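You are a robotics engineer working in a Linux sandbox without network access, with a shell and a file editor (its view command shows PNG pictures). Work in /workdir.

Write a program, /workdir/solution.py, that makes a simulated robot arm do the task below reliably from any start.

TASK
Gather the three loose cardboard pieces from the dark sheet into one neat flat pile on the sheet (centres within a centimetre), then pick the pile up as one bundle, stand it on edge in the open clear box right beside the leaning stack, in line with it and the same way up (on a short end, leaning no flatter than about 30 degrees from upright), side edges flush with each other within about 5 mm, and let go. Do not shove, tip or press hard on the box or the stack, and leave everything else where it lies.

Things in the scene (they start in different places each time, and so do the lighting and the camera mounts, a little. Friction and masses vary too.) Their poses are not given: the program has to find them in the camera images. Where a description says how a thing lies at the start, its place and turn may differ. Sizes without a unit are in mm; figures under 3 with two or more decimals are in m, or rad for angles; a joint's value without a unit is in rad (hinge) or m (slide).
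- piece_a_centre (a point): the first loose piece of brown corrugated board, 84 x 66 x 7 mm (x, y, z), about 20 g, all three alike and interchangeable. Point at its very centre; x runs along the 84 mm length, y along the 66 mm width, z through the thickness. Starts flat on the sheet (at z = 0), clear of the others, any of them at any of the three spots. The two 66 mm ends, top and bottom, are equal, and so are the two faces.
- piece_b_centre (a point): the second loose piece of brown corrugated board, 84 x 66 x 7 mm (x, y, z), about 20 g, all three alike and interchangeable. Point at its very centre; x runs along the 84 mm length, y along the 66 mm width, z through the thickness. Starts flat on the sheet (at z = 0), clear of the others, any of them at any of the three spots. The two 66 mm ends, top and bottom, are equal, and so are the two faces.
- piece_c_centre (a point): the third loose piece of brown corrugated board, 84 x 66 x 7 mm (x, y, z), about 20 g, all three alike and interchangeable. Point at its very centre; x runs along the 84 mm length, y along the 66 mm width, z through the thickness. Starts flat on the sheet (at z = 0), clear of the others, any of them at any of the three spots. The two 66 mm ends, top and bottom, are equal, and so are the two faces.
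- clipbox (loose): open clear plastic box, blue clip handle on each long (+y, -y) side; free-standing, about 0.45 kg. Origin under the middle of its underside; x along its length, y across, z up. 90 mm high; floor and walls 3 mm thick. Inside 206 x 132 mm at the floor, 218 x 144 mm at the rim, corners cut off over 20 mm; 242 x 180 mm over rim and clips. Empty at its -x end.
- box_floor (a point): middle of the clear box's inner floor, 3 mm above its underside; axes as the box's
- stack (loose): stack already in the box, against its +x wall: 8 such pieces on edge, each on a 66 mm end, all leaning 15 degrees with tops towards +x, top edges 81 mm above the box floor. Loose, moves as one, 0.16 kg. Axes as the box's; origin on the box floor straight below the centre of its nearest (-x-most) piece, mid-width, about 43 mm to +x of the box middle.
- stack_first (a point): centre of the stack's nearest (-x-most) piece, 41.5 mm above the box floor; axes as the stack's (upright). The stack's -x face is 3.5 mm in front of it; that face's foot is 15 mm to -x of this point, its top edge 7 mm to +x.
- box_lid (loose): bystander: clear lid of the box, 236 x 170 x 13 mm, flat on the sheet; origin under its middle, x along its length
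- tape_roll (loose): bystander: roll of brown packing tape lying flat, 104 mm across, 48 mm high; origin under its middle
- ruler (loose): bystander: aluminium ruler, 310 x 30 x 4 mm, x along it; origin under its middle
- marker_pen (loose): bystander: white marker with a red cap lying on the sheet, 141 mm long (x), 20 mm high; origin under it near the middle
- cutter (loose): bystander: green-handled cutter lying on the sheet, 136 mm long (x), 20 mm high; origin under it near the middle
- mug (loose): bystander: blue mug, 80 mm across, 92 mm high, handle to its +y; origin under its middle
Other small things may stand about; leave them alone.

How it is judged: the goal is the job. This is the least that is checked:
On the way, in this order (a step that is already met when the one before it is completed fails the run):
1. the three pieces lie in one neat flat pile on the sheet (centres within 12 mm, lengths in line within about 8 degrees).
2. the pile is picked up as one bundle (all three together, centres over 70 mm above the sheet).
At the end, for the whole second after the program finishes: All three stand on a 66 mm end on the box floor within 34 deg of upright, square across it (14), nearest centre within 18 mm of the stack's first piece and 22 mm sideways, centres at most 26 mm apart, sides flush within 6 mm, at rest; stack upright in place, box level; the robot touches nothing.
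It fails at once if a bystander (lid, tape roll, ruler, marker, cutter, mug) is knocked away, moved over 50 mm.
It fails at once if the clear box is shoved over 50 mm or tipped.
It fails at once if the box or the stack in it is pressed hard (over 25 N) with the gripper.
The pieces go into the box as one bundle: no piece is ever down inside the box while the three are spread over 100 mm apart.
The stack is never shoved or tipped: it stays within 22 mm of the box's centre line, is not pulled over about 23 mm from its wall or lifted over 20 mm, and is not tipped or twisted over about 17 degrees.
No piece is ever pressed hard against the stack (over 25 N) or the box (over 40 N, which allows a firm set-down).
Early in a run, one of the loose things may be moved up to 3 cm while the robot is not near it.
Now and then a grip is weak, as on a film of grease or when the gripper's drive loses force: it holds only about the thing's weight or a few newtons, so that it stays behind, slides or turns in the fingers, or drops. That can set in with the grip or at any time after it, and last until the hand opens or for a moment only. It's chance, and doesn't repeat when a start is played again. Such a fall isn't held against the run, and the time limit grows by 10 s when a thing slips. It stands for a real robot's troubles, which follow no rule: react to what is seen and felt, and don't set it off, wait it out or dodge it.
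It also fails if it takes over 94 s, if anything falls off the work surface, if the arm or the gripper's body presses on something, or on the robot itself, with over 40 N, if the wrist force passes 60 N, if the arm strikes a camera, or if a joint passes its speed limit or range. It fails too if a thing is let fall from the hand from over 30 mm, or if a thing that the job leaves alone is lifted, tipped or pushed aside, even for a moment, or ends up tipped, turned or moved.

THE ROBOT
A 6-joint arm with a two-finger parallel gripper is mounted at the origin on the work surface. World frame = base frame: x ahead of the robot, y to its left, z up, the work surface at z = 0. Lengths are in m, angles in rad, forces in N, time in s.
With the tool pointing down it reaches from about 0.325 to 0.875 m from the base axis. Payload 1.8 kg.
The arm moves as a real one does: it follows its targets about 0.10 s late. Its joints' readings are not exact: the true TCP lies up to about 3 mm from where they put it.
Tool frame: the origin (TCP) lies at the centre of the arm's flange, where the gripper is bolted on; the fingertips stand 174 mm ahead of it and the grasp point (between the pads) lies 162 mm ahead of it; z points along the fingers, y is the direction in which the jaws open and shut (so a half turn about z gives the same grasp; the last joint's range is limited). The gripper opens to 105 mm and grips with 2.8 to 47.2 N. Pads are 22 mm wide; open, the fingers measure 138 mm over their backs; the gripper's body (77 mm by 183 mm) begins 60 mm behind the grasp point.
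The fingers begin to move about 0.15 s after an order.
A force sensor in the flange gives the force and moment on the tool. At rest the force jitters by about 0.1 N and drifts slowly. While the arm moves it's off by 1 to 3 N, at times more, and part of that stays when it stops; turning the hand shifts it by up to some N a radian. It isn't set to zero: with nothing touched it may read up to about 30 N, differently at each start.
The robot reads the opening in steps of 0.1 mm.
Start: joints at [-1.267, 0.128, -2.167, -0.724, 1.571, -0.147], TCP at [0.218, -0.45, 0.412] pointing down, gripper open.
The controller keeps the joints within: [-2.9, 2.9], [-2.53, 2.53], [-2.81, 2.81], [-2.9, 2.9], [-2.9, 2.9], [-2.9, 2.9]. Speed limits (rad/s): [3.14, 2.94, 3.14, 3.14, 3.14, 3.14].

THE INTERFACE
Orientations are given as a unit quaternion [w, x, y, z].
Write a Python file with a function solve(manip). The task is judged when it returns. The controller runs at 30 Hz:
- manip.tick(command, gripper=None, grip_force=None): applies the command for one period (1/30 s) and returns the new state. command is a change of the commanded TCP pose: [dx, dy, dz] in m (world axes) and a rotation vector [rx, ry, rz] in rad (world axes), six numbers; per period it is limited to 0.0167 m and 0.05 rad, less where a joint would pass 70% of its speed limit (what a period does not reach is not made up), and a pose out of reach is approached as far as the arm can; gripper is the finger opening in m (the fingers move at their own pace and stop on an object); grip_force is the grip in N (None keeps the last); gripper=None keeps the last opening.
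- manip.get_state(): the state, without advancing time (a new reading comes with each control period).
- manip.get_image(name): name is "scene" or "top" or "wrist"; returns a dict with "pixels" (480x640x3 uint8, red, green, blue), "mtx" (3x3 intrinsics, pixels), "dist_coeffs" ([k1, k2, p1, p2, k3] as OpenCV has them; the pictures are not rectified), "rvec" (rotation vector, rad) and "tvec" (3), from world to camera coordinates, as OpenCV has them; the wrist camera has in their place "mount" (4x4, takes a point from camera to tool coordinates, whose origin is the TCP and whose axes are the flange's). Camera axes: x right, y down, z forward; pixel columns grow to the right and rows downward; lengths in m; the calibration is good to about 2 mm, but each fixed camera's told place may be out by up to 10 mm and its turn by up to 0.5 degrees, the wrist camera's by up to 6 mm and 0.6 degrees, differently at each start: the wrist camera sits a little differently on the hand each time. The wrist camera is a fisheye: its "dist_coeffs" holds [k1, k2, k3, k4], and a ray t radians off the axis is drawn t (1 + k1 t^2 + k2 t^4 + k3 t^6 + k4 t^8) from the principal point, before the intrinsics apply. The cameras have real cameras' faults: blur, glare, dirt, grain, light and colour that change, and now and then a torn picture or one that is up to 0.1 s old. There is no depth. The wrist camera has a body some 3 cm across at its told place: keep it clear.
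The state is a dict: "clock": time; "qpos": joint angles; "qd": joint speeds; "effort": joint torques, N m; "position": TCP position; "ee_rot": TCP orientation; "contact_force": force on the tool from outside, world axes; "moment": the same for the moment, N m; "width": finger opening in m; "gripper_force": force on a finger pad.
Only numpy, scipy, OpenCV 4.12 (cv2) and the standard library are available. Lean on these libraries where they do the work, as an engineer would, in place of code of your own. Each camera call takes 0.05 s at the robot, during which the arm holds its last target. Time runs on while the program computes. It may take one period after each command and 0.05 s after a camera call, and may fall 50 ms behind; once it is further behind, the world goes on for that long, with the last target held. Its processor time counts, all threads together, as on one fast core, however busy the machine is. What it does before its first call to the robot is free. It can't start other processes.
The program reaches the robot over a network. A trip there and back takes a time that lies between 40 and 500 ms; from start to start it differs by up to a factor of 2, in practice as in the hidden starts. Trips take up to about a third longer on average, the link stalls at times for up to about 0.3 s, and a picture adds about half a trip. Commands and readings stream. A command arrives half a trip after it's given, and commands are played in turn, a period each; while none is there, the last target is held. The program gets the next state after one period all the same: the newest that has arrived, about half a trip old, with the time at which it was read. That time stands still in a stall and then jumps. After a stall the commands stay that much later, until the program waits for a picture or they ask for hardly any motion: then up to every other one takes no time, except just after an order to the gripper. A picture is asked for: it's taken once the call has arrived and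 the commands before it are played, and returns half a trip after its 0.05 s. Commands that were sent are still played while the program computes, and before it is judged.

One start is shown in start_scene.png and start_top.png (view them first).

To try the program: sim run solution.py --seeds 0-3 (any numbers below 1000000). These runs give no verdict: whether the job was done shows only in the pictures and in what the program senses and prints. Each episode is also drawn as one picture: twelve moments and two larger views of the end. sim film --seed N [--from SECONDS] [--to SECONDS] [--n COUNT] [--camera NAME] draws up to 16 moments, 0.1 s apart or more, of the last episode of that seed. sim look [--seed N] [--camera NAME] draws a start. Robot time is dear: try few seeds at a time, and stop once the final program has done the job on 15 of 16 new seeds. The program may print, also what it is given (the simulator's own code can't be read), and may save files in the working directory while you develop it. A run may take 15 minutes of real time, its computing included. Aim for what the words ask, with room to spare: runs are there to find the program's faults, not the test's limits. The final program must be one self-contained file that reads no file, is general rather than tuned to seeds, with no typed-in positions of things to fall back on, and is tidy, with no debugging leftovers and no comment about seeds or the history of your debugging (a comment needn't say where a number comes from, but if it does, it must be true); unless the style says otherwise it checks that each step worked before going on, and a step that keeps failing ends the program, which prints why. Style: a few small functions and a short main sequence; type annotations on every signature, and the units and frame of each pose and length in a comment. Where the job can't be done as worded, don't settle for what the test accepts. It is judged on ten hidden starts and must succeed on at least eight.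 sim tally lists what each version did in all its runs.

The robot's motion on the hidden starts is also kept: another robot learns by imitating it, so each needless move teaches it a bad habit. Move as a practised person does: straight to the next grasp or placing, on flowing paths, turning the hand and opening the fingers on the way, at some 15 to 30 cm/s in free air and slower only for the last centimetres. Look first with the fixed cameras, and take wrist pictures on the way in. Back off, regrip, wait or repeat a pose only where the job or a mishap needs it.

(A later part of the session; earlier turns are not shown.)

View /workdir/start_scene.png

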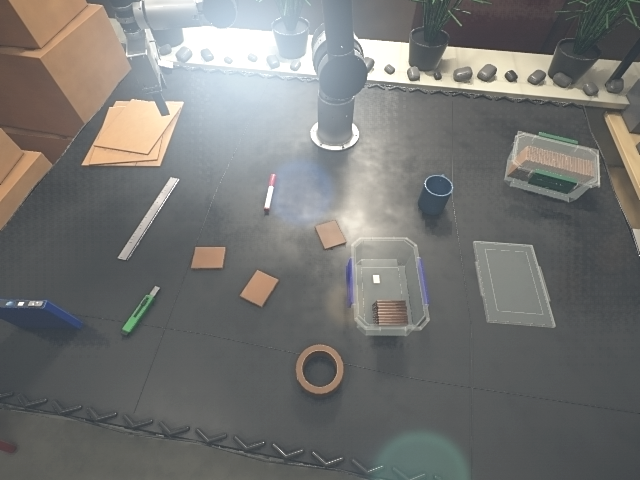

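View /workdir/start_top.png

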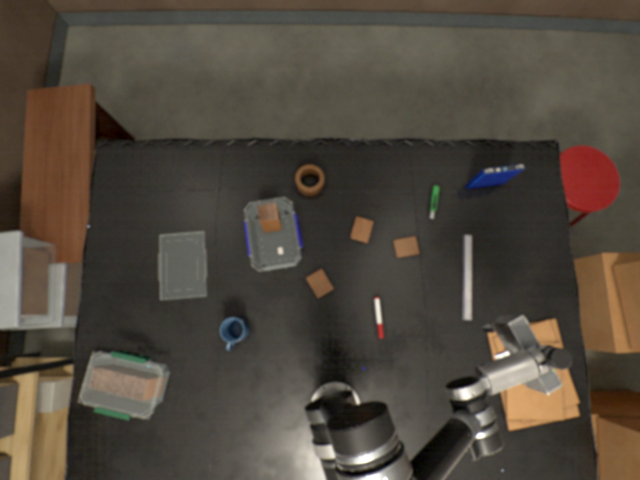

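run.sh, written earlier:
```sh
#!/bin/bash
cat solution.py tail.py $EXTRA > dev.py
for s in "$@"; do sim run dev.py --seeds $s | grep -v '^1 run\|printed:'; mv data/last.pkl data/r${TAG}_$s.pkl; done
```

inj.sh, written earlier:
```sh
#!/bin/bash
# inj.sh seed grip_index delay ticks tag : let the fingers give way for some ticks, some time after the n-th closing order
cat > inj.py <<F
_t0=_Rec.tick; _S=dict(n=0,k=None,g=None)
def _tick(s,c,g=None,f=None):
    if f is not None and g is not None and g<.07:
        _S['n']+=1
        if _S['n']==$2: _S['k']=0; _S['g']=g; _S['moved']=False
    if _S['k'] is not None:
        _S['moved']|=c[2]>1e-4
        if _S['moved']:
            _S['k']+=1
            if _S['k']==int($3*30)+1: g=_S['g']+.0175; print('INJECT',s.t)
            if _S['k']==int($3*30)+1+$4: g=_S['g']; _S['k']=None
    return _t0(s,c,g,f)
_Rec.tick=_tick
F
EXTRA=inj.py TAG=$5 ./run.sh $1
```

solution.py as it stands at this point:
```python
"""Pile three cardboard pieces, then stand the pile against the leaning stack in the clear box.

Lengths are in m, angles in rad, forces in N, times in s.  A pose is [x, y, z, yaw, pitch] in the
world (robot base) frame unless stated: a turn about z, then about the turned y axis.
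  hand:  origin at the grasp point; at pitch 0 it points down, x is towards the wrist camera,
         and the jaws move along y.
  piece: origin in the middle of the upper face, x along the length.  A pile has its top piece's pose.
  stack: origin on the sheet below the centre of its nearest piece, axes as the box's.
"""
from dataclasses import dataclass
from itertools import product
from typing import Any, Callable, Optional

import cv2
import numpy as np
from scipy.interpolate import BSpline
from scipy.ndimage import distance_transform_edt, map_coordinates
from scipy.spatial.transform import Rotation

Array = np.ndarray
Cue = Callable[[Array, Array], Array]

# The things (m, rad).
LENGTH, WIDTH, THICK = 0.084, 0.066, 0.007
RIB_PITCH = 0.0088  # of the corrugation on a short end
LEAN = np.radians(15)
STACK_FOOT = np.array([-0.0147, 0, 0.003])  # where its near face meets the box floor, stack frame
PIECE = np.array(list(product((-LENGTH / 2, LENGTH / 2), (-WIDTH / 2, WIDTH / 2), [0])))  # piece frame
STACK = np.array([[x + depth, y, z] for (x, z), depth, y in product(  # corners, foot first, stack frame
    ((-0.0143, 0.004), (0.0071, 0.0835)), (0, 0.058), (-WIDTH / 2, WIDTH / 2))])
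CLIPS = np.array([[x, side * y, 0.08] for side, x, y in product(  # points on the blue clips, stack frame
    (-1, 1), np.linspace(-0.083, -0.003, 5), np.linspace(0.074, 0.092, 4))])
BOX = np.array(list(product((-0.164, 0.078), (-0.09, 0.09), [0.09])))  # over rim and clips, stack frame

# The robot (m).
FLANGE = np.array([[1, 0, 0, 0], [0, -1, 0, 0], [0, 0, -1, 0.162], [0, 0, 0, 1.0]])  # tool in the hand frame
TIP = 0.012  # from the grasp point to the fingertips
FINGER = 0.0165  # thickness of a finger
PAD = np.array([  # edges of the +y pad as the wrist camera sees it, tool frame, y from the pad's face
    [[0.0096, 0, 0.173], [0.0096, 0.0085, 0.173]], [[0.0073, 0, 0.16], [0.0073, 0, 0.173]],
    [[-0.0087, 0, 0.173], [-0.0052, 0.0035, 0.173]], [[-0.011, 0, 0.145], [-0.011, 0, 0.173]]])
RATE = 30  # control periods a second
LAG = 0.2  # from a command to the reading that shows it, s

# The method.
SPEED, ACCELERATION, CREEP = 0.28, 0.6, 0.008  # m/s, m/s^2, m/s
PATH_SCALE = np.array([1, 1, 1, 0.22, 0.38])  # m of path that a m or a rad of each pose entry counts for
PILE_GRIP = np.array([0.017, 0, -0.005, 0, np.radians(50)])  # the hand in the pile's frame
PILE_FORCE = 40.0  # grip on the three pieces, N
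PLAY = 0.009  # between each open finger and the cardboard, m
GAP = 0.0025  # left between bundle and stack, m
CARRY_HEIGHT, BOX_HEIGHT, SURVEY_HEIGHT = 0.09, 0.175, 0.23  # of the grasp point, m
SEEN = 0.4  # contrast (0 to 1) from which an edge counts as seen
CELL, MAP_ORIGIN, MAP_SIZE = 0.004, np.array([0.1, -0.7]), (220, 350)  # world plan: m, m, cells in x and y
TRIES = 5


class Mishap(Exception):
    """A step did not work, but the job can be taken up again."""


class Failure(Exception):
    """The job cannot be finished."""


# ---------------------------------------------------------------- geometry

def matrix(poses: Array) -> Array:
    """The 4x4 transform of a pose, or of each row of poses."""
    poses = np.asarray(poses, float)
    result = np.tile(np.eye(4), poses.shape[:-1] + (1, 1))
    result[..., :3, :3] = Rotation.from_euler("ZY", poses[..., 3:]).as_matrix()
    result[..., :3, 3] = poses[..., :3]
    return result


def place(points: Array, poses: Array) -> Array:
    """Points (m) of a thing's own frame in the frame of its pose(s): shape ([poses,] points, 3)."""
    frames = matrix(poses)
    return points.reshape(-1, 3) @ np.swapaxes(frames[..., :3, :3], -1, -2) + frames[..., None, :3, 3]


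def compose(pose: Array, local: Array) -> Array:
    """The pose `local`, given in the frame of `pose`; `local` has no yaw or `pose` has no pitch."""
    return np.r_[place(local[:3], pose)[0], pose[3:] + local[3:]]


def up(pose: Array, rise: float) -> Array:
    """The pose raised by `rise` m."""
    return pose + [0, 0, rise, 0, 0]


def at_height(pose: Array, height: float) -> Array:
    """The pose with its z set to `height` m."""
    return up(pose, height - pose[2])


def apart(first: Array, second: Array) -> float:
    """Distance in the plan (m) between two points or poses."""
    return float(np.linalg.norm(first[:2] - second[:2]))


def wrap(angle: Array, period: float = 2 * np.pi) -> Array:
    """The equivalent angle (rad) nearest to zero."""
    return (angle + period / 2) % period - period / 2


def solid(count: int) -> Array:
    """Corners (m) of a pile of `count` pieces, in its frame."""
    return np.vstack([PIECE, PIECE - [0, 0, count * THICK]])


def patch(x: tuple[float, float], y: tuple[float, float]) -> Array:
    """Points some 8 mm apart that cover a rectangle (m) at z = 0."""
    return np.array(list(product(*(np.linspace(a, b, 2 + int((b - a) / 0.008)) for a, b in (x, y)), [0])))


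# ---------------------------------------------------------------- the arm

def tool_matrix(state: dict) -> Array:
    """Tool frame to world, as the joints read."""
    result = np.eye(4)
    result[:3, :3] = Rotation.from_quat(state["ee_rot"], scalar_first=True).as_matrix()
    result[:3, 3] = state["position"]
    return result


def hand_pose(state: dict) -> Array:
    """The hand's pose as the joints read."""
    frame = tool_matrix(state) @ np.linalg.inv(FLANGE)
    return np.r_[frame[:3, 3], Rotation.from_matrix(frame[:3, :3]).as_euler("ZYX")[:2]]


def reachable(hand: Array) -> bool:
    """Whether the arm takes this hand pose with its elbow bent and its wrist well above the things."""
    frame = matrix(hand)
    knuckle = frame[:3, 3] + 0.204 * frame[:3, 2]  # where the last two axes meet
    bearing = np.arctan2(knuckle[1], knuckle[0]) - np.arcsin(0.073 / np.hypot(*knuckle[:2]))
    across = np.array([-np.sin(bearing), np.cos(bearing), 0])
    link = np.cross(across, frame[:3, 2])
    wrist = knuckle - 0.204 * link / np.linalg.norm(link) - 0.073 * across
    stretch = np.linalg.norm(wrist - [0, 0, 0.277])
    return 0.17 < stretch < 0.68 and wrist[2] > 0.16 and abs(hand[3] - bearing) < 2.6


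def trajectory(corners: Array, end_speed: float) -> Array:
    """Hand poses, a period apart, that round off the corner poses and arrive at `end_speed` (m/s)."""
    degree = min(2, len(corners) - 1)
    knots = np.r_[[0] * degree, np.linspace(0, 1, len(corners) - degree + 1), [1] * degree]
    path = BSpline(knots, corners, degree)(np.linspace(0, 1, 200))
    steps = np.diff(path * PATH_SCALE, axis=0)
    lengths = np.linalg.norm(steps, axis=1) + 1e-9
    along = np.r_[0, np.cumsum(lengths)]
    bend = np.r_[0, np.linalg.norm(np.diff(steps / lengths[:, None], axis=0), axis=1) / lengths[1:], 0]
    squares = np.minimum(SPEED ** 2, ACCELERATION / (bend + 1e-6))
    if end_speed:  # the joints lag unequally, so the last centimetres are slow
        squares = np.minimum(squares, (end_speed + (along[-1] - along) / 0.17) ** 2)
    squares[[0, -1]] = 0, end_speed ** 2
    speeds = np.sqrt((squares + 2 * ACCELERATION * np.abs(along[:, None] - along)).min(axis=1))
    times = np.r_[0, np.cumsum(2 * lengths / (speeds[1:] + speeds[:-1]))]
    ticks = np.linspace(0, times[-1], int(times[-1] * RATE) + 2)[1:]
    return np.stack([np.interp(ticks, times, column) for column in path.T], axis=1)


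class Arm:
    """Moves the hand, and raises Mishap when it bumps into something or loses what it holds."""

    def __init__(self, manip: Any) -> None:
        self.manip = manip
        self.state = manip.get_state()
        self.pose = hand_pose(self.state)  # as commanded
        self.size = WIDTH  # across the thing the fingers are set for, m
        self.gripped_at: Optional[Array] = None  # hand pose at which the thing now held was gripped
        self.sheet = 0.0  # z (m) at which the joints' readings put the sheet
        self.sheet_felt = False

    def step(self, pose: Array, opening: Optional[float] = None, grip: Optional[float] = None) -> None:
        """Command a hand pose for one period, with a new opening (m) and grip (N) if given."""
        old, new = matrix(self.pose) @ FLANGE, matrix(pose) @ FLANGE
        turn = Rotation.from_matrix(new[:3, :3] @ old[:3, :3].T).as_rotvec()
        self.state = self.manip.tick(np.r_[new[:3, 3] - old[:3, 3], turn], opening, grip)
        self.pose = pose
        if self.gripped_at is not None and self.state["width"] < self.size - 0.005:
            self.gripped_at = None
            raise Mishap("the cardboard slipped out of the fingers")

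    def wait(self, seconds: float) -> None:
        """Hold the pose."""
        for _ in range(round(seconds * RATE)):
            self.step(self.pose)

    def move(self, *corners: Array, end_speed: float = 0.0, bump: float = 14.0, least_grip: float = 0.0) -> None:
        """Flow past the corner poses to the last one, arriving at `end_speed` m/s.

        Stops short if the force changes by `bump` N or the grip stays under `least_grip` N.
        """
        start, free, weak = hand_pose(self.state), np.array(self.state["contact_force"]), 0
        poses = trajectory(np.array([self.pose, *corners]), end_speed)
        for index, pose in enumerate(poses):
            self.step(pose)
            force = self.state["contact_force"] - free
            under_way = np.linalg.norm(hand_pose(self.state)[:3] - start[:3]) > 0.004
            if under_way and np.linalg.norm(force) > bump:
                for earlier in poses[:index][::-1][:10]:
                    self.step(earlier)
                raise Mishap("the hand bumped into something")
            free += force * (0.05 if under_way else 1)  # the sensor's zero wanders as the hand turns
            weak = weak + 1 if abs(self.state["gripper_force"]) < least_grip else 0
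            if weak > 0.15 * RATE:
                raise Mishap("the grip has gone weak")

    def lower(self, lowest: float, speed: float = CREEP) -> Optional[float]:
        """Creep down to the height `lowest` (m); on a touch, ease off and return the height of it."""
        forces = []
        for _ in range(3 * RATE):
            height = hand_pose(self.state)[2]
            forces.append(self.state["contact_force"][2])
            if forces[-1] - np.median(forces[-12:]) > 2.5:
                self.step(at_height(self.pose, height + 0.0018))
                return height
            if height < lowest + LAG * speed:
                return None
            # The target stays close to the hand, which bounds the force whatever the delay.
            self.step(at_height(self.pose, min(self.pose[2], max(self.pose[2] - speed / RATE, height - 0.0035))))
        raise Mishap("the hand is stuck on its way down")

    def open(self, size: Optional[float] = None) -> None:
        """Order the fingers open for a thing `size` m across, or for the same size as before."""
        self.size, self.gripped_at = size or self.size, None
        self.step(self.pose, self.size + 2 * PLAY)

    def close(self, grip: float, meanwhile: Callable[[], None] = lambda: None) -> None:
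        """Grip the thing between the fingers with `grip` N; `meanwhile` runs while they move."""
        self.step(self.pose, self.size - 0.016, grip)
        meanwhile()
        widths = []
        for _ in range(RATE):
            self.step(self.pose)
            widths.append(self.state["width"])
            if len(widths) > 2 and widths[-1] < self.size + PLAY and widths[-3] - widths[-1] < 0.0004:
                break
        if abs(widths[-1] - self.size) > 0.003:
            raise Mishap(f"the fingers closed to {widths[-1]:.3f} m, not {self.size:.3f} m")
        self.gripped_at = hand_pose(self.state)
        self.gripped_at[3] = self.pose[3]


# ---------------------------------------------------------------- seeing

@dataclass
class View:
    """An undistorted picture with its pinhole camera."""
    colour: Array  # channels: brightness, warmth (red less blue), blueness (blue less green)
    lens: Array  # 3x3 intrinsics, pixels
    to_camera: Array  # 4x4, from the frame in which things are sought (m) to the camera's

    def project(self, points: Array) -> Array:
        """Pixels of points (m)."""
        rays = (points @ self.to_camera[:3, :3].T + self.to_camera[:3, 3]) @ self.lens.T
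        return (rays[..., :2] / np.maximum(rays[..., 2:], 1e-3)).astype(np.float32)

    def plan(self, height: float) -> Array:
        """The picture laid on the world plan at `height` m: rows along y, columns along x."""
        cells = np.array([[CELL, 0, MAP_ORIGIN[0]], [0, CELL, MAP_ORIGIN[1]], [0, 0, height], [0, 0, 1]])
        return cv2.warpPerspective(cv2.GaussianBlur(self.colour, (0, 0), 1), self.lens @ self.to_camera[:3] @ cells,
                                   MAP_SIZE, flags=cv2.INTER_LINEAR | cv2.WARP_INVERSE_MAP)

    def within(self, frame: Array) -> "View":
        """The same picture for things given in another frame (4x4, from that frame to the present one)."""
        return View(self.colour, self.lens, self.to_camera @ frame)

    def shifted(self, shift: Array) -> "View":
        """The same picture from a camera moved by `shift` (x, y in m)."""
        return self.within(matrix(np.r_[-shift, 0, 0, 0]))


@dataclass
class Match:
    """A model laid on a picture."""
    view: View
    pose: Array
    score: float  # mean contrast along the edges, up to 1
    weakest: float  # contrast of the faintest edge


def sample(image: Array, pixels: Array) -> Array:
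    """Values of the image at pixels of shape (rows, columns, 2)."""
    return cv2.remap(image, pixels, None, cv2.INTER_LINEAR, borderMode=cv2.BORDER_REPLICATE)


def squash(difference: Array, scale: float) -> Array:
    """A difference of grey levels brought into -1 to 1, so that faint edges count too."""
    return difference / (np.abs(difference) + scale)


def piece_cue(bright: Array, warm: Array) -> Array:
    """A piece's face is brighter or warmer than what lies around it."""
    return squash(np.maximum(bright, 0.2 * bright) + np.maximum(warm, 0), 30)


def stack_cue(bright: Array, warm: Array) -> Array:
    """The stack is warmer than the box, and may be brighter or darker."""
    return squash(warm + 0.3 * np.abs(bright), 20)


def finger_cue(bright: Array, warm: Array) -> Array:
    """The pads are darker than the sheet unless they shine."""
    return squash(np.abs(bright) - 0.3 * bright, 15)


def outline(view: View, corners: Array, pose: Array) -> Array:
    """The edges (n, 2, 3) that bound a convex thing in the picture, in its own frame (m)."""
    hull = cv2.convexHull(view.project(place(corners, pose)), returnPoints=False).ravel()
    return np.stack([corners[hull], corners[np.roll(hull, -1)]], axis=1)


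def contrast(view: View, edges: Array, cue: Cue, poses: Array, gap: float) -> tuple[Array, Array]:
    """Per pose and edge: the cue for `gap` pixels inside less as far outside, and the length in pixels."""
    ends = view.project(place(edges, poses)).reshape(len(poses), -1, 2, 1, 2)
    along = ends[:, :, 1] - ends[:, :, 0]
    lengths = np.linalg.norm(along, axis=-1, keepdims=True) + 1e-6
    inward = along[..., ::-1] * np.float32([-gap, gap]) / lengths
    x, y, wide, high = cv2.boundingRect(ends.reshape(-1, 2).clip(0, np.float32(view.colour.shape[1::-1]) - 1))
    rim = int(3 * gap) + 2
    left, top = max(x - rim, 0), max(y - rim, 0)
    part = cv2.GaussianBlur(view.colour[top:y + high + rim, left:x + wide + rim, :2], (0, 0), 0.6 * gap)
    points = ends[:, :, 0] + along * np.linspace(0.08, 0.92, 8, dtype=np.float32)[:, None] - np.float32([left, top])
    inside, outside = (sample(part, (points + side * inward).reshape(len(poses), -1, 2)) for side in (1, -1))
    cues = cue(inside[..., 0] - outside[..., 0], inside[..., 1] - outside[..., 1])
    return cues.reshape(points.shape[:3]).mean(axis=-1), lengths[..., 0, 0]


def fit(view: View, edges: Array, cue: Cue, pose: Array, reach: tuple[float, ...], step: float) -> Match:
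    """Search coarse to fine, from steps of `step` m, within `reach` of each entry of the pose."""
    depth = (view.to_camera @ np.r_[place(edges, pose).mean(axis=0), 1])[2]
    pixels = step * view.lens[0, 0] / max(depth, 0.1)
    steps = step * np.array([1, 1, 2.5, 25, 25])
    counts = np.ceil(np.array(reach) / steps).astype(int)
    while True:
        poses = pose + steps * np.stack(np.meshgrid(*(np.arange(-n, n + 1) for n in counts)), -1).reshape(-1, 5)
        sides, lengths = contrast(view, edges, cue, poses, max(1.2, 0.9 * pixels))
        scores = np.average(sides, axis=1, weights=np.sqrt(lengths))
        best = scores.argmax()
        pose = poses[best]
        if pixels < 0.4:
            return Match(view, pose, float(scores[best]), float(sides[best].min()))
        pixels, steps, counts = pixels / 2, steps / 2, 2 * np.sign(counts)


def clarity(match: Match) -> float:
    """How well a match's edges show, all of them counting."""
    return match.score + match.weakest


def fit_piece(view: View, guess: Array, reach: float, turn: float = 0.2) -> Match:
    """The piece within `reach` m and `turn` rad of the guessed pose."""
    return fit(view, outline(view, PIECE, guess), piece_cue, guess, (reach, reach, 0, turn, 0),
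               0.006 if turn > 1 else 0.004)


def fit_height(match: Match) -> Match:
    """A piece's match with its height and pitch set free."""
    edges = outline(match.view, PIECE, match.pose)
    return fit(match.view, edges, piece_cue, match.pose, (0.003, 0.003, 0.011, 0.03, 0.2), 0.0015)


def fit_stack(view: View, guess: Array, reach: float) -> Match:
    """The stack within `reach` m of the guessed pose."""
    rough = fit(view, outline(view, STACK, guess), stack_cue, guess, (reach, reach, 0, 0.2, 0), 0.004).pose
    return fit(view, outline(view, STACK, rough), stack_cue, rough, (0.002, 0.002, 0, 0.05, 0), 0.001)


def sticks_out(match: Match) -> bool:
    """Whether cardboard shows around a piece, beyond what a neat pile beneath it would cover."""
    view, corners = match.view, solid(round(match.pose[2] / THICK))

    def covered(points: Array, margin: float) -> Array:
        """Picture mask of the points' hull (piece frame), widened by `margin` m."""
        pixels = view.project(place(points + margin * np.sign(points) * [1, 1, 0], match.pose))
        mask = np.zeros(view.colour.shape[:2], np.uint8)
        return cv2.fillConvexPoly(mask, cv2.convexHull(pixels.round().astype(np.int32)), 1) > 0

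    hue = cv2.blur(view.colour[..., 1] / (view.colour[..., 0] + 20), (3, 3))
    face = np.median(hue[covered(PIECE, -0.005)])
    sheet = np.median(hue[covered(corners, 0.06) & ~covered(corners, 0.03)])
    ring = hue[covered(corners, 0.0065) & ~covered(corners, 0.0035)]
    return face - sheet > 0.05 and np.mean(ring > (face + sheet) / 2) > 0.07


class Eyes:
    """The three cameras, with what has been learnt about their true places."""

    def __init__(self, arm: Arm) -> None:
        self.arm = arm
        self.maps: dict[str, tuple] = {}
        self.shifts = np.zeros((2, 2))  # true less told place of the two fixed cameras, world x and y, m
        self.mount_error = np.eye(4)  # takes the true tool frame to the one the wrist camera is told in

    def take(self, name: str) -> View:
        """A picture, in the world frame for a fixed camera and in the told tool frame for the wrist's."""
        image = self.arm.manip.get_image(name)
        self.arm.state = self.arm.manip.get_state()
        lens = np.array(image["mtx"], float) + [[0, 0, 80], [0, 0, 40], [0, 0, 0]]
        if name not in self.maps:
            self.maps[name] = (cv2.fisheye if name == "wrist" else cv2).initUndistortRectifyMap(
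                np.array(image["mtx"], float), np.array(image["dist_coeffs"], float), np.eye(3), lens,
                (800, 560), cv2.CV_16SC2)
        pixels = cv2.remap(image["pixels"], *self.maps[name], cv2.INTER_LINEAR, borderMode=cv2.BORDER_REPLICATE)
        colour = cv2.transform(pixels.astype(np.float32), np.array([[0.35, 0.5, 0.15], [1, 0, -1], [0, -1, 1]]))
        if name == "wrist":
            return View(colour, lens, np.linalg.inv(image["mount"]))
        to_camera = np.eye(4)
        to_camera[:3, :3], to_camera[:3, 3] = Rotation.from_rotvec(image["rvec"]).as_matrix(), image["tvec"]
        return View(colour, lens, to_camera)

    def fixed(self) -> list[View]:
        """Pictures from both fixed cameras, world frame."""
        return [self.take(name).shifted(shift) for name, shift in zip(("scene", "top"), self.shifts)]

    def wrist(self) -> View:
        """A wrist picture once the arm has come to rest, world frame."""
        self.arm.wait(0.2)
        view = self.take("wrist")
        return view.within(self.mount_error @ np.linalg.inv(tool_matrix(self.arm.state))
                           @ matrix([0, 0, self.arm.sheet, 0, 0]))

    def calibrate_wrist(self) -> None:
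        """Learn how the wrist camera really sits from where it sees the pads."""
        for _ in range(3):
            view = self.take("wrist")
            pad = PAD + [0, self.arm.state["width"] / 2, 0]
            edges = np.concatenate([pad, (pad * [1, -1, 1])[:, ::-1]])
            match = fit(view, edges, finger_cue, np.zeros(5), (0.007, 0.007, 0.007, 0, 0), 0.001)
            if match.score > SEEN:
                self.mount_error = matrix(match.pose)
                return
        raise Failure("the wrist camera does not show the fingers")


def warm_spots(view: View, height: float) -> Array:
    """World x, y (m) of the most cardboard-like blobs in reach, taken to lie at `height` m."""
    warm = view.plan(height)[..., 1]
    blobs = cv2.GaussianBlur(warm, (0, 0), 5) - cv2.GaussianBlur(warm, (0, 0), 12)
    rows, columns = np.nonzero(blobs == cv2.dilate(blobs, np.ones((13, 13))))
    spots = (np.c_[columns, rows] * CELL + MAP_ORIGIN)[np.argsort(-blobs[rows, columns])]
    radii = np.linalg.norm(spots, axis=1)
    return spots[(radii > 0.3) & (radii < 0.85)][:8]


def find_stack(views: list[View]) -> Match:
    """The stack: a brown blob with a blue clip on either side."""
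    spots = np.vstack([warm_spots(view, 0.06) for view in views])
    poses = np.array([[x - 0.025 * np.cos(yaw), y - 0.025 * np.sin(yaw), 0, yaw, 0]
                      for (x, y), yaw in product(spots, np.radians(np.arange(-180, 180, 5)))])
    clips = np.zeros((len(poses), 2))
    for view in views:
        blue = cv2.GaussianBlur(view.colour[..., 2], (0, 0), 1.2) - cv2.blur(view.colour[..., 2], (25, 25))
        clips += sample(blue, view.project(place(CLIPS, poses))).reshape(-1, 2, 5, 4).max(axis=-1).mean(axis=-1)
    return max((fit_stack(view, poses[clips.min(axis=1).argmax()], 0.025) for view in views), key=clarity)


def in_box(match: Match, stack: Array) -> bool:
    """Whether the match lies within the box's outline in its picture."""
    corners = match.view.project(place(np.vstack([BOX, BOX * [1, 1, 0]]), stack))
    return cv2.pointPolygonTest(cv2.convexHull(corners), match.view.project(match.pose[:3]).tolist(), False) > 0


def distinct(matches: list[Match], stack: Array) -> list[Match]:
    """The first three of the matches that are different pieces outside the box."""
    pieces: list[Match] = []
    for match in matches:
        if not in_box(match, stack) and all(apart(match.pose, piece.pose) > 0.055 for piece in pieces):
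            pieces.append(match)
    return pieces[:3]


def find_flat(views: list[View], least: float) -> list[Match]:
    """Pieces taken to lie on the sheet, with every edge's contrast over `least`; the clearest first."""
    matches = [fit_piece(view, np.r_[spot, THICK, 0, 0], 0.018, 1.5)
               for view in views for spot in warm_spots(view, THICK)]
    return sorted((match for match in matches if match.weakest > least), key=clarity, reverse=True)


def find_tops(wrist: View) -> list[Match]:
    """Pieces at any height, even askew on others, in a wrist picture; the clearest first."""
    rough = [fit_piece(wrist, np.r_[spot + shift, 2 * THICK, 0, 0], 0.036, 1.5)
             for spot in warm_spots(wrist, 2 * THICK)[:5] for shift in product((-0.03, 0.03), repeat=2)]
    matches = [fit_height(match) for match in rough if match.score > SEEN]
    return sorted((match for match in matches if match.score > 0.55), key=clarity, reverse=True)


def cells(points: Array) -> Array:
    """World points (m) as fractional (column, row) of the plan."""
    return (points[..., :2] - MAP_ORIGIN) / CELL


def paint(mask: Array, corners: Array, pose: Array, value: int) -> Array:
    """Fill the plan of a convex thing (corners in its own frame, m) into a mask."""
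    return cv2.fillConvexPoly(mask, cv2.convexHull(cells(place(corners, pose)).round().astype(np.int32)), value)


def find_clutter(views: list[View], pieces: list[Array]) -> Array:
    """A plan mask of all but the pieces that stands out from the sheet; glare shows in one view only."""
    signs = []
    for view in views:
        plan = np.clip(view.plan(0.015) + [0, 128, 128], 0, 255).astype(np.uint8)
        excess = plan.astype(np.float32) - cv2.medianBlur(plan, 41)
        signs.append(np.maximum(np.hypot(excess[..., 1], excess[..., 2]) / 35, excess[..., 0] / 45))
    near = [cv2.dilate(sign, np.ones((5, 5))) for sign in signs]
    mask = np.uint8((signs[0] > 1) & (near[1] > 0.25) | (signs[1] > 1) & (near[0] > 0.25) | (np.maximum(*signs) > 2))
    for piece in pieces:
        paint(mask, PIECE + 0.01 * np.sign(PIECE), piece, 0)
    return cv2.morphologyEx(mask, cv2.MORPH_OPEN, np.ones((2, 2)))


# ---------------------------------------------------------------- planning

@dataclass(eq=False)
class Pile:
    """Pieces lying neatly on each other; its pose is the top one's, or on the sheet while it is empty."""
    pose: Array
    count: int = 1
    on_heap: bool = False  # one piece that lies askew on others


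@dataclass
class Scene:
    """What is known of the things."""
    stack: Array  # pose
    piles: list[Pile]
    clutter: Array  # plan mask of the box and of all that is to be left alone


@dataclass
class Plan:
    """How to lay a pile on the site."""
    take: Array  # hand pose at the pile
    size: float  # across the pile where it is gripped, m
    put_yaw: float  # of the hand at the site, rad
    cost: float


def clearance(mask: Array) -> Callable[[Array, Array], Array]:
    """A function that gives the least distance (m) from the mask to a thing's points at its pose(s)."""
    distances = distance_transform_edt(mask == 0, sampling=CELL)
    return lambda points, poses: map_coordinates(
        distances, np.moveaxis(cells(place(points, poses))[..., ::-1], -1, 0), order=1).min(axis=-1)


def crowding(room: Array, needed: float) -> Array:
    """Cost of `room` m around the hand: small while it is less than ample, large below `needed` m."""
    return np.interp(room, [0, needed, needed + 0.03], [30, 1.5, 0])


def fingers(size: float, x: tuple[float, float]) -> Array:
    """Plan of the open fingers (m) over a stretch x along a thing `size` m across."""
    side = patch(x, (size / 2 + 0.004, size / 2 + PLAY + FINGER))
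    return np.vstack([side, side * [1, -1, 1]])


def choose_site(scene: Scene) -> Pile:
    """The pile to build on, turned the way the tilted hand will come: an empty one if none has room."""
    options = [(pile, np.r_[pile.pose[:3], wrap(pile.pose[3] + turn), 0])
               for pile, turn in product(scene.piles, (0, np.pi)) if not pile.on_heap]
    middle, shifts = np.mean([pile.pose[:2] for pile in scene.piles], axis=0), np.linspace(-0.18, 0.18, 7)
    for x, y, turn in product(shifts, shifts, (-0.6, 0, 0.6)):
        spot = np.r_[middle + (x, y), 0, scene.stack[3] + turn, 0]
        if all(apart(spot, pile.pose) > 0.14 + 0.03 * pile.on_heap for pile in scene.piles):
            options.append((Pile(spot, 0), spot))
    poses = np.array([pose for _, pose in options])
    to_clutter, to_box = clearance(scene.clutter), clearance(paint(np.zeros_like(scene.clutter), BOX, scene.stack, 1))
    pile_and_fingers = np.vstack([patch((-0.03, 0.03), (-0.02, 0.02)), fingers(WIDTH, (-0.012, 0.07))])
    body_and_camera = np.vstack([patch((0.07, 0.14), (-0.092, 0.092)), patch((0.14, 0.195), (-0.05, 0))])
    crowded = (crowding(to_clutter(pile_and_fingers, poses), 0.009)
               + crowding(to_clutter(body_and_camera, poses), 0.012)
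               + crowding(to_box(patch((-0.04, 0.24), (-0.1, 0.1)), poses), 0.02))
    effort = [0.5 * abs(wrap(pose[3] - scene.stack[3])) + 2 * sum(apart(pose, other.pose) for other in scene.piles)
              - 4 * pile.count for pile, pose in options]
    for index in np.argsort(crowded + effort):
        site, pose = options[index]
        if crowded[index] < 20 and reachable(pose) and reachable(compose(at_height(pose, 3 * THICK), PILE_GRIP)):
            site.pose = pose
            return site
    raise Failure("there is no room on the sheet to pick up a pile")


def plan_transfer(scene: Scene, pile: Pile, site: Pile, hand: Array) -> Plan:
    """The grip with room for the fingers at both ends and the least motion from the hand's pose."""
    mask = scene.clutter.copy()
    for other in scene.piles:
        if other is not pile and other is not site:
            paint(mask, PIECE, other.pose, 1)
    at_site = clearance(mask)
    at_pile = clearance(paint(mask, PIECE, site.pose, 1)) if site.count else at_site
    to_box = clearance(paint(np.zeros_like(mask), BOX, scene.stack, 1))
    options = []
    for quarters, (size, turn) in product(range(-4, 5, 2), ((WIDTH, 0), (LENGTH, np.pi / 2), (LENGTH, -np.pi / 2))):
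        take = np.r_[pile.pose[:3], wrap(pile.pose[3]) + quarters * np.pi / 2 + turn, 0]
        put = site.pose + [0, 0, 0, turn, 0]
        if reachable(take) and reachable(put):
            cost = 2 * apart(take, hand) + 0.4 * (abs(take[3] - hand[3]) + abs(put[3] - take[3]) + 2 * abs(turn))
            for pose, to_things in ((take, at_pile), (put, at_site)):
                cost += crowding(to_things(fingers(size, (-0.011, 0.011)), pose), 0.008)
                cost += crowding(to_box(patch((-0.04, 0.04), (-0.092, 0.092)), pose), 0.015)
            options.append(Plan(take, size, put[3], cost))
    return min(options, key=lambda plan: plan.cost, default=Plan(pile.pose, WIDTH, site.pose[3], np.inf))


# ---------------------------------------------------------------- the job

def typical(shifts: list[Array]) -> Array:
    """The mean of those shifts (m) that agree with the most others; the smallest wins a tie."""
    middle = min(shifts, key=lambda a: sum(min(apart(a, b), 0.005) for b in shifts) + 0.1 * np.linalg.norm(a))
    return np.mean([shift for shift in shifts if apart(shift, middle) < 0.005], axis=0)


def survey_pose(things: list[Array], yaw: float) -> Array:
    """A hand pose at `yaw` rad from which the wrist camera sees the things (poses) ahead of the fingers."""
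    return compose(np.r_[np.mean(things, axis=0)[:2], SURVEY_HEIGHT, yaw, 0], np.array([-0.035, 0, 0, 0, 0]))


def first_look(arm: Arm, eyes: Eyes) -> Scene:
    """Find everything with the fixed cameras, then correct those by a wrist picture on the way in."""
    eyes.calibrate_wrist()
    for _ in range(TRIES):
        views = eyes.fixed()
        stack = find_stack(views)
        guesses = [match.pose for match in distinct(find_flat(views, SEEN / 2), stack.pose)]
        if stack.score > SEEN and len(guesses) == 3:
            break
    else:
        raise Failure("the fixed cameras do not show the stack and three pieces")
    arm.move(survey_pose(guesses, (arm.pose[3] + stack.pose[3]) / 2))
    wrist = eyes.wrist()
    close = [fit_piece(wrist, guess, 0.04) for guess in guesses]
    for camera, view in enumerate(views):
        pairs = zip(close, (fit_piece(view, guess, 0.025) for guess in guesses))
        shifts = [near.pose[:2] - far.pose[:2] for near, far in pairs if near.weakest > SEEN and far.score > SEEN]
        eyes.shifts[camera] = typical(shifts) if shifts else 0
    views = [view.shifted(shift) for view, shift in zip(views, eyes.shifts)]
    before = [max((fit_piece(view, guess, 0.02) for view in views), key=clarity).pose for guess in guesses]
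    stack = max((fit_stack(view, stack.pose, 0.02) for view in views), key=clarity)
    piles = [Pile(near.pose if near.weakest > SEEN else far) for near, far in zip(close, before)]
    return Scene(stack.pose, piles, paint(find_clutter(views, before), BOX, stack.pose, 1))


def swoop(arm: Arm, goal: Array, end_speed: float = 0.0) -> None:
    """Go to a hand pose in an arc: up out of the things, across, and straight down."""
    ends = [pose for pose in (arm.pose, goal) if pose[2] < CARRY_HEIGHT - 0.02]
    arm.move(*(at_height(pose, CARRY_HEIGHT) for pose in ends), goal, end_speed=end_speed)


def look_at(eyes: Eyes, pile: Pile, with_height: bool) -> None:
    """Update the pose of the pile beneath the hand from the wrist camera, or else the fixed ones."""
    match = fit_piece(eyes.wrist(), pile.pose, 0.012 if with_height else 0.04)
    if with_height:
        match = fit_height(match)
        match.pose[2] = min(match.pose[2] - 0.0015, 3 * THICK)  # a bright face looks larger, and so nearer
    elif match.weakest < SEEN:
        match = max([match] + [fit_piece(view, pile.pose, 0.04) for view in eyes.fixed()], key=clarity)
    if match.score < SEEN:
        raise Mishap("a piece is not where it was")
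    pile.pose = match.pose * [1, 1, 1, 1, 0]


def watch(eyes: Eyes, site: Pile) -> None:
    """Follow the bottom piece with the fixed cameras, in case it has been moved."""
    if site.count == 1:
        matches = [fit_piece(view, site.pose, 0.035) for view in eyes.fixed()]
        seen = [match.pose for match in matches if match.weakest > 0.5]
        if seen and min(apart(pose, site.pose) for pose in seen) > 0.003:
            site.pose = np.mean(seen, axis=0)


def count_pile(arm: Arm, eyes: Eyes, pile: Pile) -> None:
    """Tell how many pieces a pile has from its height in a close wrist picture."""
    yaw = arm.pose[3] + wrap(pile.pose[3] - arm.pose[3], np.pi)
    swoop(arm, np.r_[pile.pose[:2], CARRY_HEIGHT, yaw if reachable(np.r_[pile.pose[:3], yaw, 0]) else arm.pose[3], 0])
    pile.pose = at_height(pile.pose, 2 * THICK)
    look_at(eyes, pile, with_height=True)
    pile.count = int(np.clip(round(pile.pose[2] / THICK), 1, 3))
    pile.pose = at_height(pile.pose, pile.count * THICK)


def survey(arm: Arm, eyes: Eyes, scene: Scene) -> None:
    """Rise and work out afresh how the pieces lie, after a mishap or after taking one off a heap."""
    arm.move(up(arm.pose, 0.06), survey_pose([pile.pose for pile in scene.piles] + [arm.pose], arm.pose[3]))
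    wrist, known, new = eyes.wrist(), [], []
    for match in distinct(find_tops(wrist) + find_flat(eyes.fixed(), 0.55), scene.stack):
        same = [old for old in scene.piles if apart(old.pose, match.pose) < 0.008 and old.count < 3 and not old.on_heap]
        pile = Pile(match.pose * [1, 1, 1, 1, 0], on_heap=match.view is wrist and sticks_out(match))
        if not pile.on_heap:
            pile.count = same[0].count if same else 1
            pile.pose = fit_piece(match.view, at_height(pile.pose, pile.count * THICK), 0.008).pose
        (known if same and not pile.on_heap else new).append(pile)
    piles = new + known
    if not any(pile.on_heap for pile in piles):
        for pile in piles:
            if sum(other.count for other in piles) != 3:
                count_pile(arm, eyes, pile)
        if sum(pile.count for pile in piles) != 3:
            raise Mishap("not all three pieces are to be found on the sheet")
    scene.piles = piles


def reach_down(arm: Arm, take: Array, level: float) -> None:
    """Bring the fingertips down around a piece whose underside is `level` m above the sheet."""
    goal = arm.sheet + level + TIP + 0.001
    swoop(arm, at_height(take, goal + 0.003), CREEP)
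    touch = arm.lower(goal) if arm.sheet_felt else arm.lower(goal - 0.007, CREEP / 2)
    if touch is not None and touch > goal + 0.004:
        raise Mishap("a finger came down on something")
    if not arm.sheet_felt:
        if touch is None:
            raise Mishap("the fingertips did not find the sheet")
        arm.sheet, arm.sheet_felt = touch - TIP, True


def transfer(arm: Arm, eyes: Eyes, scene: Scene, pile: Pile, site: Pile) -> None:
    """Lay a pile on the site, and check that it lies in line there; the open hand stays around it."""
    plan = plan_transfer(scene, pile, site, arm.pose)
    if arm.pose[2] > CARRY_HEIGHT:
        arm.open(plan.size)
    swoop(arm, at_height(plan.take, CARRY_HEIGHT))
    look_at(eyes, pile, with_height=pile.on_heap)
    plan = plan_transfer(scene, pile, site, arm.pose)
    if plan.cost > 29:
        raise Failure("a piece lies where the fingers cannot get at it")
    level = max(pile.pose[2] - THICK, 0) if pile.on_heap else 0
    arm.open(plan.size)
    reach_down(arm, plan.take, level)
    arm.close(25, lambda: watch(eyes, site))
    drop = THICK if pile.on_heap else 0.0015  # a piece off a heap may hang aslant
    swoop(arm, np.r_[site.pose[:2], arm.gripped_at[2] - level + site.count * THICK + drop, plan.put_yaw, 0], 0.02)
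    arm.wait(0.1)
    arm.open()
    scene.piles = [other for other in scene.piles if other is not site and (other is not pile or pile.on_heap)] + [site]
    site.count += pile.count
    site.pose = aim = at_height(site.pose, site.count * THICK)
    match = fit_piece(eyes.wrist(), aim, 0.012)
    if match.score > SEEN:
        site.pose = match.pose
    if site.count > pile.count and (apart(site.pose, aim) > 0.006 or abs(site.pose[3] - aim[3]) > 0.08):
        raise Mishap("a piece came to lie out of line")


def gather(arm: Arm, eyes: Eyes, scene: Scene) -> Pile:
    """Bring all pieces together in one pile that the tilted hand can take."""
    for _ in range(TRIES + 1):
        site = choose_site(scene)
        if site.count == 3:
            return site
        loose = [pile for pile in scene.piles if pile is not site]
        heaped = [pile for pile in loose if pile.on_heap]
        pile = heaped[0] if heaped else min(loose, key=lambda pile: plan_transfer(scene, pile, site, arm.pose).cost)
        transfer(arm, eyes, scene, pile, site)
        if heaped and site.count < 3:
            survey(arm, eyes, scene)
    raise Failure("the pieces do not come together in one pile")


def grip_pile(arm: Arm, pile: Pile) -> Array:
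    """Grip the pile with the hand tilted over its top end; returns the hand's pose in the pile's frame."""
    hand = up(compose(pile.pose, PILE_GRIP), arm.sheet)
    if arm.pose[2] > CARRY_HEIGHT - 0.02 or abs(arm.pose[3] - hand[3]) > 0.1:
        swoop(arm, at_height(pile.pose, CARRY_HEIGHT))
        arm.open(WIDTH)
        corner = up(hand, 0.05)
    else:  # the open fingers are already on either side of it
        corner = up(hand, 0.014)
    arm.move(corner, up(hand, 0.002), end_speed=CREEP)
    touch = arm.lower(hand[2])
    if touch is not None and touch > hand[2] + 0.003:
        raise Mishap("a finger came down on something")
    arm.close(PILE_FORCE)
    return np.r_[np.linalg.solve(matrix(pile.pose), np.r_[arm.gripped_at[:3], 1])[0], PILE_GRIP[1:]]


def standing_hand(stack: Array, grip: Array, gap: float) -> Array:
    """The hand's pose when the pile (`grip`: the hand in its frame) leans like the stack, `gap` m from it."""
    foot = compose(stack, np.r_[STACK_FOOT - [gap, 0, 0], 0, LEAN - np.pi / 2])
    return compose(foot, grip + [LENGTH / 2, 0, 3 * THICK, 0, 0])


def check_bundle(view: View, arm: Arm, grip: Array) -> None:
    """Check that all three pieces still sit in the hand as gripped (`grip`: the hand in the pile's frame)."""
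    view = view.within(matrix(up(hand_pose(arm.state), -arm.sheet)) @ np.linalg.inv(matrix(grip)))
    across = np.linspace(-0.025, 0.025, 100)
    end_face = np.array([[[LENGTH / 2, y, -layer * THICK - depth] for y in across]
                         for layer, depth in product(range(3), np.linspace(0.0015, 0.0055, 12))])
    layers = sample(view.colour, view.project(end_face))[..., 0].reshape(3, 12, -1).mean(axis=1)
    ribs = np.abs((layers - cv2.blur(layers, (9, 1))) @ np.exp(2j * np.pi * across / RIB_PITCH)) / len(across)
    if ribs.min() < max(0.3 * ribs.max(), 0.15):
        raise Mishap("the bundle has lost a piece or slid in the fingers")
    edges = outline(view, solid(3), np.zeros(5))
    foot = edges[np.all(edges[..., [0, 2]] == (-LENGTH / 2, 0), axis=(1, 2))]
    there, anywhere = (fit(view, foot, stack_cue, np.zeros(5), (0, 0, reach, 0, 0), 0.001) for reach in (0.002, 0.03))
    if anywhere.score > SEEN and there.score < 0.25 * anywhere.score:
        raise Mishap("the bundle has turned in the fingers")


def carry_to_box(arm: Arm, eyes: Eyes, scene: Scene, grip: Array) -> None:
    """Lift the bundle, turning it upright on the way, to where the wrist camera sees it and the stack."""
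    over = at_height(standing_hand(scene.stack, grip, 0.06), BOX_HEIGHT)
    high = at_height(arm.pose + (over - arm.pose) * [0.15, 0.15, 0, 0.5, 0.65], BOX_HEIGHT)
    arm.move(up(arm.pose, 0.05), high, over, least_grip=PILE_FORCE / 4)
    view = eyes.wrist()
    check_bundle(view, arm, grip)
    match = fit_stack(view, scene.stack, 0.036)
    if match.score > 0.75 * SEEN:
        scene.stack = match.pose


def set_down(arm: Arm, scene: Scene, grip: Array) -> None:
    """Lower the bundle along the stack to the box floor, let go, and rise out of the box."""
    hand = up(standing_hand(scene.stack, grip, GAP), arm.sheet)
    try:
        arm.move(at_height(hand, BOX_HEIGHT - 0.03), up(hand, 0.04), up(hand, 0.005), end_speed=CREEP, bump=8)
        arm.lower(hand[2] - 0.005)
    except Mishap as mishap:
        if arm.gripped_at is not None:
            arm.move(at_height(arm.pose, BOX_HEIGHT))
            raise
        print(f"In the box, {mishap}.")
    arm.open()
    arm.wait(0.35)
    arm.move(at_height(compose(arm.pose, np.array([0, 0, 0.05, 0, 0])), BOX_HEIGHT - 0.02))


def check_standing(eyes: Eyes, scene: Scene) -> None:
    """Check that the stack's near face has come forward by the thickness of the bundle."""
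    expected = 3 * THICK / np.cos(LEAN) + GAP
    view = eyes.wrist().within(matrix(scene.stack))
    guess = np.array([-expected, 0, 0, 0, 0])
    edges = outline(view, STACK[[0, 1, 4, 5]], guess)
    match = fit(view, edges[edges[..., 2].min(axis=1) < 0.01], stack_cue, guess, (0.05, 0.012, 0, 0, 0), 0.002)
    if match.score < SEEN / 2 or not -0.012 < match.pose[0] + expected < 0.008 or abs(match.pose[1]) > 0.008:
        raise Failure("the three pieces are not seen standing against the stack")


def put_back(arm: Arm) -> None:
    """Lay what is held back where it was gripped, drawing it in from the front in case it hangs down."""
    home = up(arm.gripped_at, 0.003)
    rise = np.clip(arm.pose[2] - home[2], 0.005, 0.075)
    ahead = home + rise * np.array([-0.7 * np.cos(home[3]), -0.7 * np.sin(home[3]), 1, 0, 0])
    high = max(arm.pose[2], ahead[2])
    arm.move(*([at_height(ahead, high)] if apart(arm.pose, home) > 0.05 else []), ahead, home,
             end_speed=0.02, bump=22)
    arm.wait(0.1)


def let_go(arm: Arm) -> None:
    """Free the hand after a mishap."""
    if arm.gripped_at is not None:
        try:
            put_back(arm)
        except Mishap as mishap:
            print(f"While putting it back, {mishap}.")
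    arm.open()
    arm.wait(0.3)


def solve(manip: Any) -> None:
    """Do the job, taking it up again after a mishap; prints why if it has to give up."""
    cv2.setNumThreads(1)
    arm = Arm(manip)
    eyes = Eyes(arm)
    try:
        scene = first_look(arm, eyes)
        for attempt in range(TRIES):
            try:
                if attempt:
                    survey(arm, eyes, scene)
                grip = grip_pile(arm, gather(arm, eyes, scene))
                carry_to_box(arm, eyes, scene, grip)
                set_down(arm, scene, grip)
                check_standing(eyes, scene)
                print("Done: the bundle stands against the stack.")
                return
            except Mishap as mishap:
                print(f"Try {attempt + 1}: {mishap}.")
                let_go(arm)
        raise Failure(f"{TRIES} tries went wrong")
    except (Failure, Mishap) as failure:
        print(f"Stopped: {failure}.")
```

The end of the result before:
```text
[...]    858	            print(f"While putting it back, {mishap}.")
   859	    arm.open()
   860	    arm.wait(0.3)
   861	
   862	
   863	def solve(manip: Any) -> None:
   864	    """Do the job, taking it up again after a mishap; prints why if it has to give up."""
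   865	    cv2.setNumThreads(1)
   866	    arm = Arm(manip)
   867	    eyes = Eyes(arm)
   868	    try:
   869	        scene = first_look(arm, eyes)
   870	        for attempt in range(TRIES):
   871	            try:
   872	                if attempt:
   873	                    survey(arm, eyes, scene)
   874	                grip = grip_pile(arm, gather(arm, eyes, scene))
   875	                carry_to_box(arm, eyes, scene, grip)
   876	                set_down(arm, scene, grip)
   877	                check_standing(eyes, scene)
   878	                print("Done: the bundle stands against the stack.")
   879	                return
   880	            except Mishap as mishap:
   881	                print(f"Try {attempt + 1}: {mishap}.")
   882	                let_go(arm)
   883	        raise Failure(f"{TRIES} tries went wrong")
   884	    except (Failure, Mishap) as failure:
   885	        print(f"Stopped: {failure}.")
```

```bash
cd /workdir; python - <<'E'
s=open('solution.py').read()
def rep(a,b):
    global s
    assert s.count(a)==1,a
    s=s.replace(a,b)
def between(a,b,new):
    global s
    i=s.index(a); j=s.index(b,i) if b else len(s); s=s[:i]+new+s[j:]
between('        widths = []','        self.gripped_at = hand_pose','''        readings: dict[float, float] = {}  # opening by time of reading, as a stalled link repeats itself
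        for _ in range(2 * RATE):
            self.step(self.pose)
            readings[self.state["clock"]] = self.state["width"]
            widths = list(readings.values())[-3:]
            if len(widths) == 3 and widths[-1] < self.size + PLAY and np.ptp(widths) < 0.0004:
                break
        if abs(self.state["width"] - self.size) > 0.003:
            raise Mishap(f"the fingers closed to {self.state['width']:.3f} m, not {self.size:.3f} m")
''')
rep('''        cells = np.array([[CELL''','''        grid = np.array([[CELL''')
rep('self.to_camera[:3] @ cells,','self.to_camera[:3] @ grid,')
between('def survey(arm','def reach_down(','''def former_count(scene: Scene, pose: Array) -> int:
    """Pieces in the unfinished pile that lay at this pose before, or 0 if there was none."""
    return next((old.count for old in scene.piles
                 if apart(old.pose, pose) < 0.008 and old.count < 3 and not old.on_heap), 0)


def as_pile(scene: Scene, match: Match, on_heap: bool) -> Pile:
    """The pile under a matched piece, with as many pieces as lay there before, or one."""
    pose = match.pose * [1, 1, 1, 1, 0]
    if on_heap:
        return Pile(pose, on_heap=True)
    count = former_count(scene, pose) or 1
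    return Pile(fit_piece(match.view, at_height(pose, count * THICK), 0.008).pose, count)


def survey(arm: Arm, eyes: Eyes, scene: Scene) -> None:
    """Rise and work out afresh how the pieces lie, after a mishap or after taking one off a heap."""
    arm.move(up(arm.pose, 0.06), survey_pose([pile.pose for pile in scene.piles] + [arm.pose], arm.pose[3]))
    wrist = eyes.wrist()
    piles = [as_pile(scene, match, on_heap=match.view is wrist and sticks_out(match))
             for match in distinct(find_tops(wrist) + find_flat(eyes.fixed(), 0.55), scene.stack)]
    if not any(pile.on_heap for pile in piles):
        uncounted = sorted(piles, key=lambda pile: former_count(scene, pile.pose))
        while sum(pile.count for pile in piles) != 3:
            if not uncounted:
                raise Mishap("not all three pieces are to be found on the sheet")
            count_pile(arm, eyes, uncounted.pop(0))
    scene.piles = piles


''')
rep('''    scene.piles = [other for other in scene.piles if other is not site and (other is not pile or pile.on_heap)] + [site]
''','''    if not pile.on_heap:
        scene.piles.remove(pile)
    if not site.count:
        scene.piles.append(site)
''')
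open('solution.py','w').write(s)
E
cat > weak.sh <<'E'
#!/bin/bash
# weak.sh seed delay tag : least grip force from some time after the third closing order
cat > inj.py <<F
_t0=_Rec.tick; _S=dict(n=0,k=None)
def _tick(s,c,g=None,f=None):
    if f is not None and g is not None and g<.07:
        _S['n']+=1
        if _S['n']==3: _S['k']=0
    if _S['k'] is not None:
        _S['k']+=1
        if _S['k']==int($2*30): f=2.8; print('INJECT',s.t)
    return _t0(s,c,g,f)
_Rec.tick=_tick
F
EXTRA=inj.py TAG=$3 ./run.sh $1
E
chmod +x weak.sh
f(){ sed 's/np.float64//g;s/array//g' | awk '/INJECT/{p=1} p||/^seed|peaks|Try|Stop|Done/'; }; ./weak.sh 6 2.0 w| f; ./inj.sh 7 3 1.0 1 m| f; ./inj.sh 10 1 0.03 10 s| f;  ./inj.sh 14 3 4.3 8 x| f
```

```text
seed 6: ran (52.48 s, 1.9 s of it while the program computed)
  peaks (forces smoothed over 0.04 s; joint_speed as a share of its limit): {'wrist_N': 13.01, 'joint_speed': 0.43}
    INJECT 20.1
    Try 1: the grip has gone weak.
    28.0-28.4 look_at [ 0.6097 -0.1799  0.0139  0.0875  0.    ]
    23.7-28.4 survey 
    28.4-28.4 choose_site (([ 0.6097, -0.1799,  0.0875]), 2)
    29.4-29.8 look_at [ 0.627  -0.0754  0.007   0.4219  0.    ]
    Try 2: the cardboard slipped out of the fingers.
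    32.6-35.1 survey 
    35.1-35.1 choose_site (([ 0.6086, -0.1809,  0.0844]), 2)
    36.3-36.6 look_at [ 0.6276 -0.0746  0.007   0.425   0.    ]
    35.1-40.6 transfer (([ 0.6083, -0.1811,  0.021 ,  0.0844,  0.    ]), (0.0007))
    40.6-40.6 choose_site (([ 0.6083, -0.1811,  0.0844]), 3)
    40.6-43.5 grip_pile ((0.016657209442472242), (0.014953144647934433))
    Done: the bundle stands against the stack.
seed 6 drawn, picture: /workdir/pics/film_42_6.png
seed 7: ran (72.16 s, 5.17 s of it while the program computed)
  peaks (forces smoothed over 0.04 s; joint_speed as a share of its limit): {'wrist_N': 37.34, 'joint_speed': 0.41}
    INJECT 21.7
    15.8-23.0 transfer (([ 0.4954, -0.2069,  0.021 ,  0.6044,  0.    ]), (0.0004))
    23.0-23.0 choose_site (([ 0.4954, -0.2069,  0.6044]), 3)
    Try 1: the hand bumped into something.
    27.4-30.3 survey 
    30.3-30.3 choose_site (([ 0.6794, -0.2091,  0.5981]), 0)
    31.5-31.8 look_at [ 0.4994 -0.2071  0.0181  0.5953 -0.    ]
    30.3-35.8 transfer (([ 0.6782, -0.2107,  0.007 ,  0.6263,  0.    ]), (0.0004))
    35.8-38.4 survey 
    38.4-38.4 choose_site (([ 0.6774, -0.2129,  0.6234]), 1)
    40.6-40.9 look_at [ 0.484  -0.1507  0.0055  0.3594 -0.    ]
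    38.4-45.2 transfer (([ 0.6785, -0.2157,  0.014 ,  0.6141,  0.    ]), (0.0004))
    45.2-47.7 survey 
    47.7-47.7 choose_site (([ 0.5002, -0.2142,  0.5781]), 1)
    49.8-50.1 look_at [ 0.6807 -0.2164  0.021   0.6031 -0.    ]
    Try 2: the fingers closed to 0.050 m, not 0.066 m.
    56.2-56.5 look_at [ 0.6809 -0.2156  0.021   0.6047 -0.    ]
    57.7-58.0 look_at [ 0.5016 -0.2157  0.0069  0.5766  0.    ]
    Try 3: not all three pieces are to be found on the sheet.
    58.4-60.6 survey 
    60.6-60.6 choose_site (([ 0.5023, -0.2164,  0.5766]), 1)
    62.0-62.3 look_at [ 0.6834 -0.2137  0.021   0.6141 -0.    ]
    Try 4: the fingers closed to 0.050 m, not 0.066 m.
    68.5-68.8 look_at [ 0.6812 -0.2156  0.021   0.6063 -0.    ]
    70.0-70.3 look_at [ 0.5013 -0.2159  0.0059  0.5766  0.    ]
    Try 5: not all three pieces are to be found on the sheet.
    Stopped: 5 tries went wrong.
seed 7 drawn, picture: /workdir/pics/film_43_7.png
seed 10: ran (33.75 s, 1.24 s of it while the program computed)
  peaks (forces smoothed over 0.04 s; joint_speed as a share of its limit): {'wrist_N': 11.56, 'joint_speed': 0.5}
    INJECT 7.475
    Try 1: the cardboard slipped out of the fingers.
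    8.4-11.0 survey 
    11.0-11.0 choose_site (([ 0.4544, -0.057 , -0.2328]), 1)
    12.4-12.7 look_at [ 0.6178 -0.1088  0.007  -0.2594  0.    ]
    11.0-16.8 transfer (([ 0.4544, -0.0572,  0.014 , -0.2359,  0.    ]), (0.0001))
    16.8-16.8 choose_site (([ 0.4544, -0.0572, -0.2359]), 2)
    18.2-18.6 look_at [ 0.4506 -0.281   0.007  -0.2578  0.    ]
    16.8-22.7 transfer (([ 0.4544, -0.0572,  0.021 , -0.2359,  0.    ]), (0.0001))
    22.7-22.7 choose_site (([ 0.4544, -0.0572, -0.2359]), 3)
    22.7-25.4 grip_pile ((0.0161254351203817), (0.015990507586124057))
    Done: the bundle stands against the stack.
seed 10 drawn, picture: /workdir/pics/film_44_10.png
seed 14: ran (27.54 s, 0.29 s of it while the program computed)
  peaks (forces smoothed over 0.04 s; joint_speed as a share of its limit): {'wrist_N': 14.26, 'joint_speed': 0.43}
    INJECT 24.075
    Done: the bundle stands against the stack.
seed 14 drawn, picture: /workdir/pics/film_45_14.png
```

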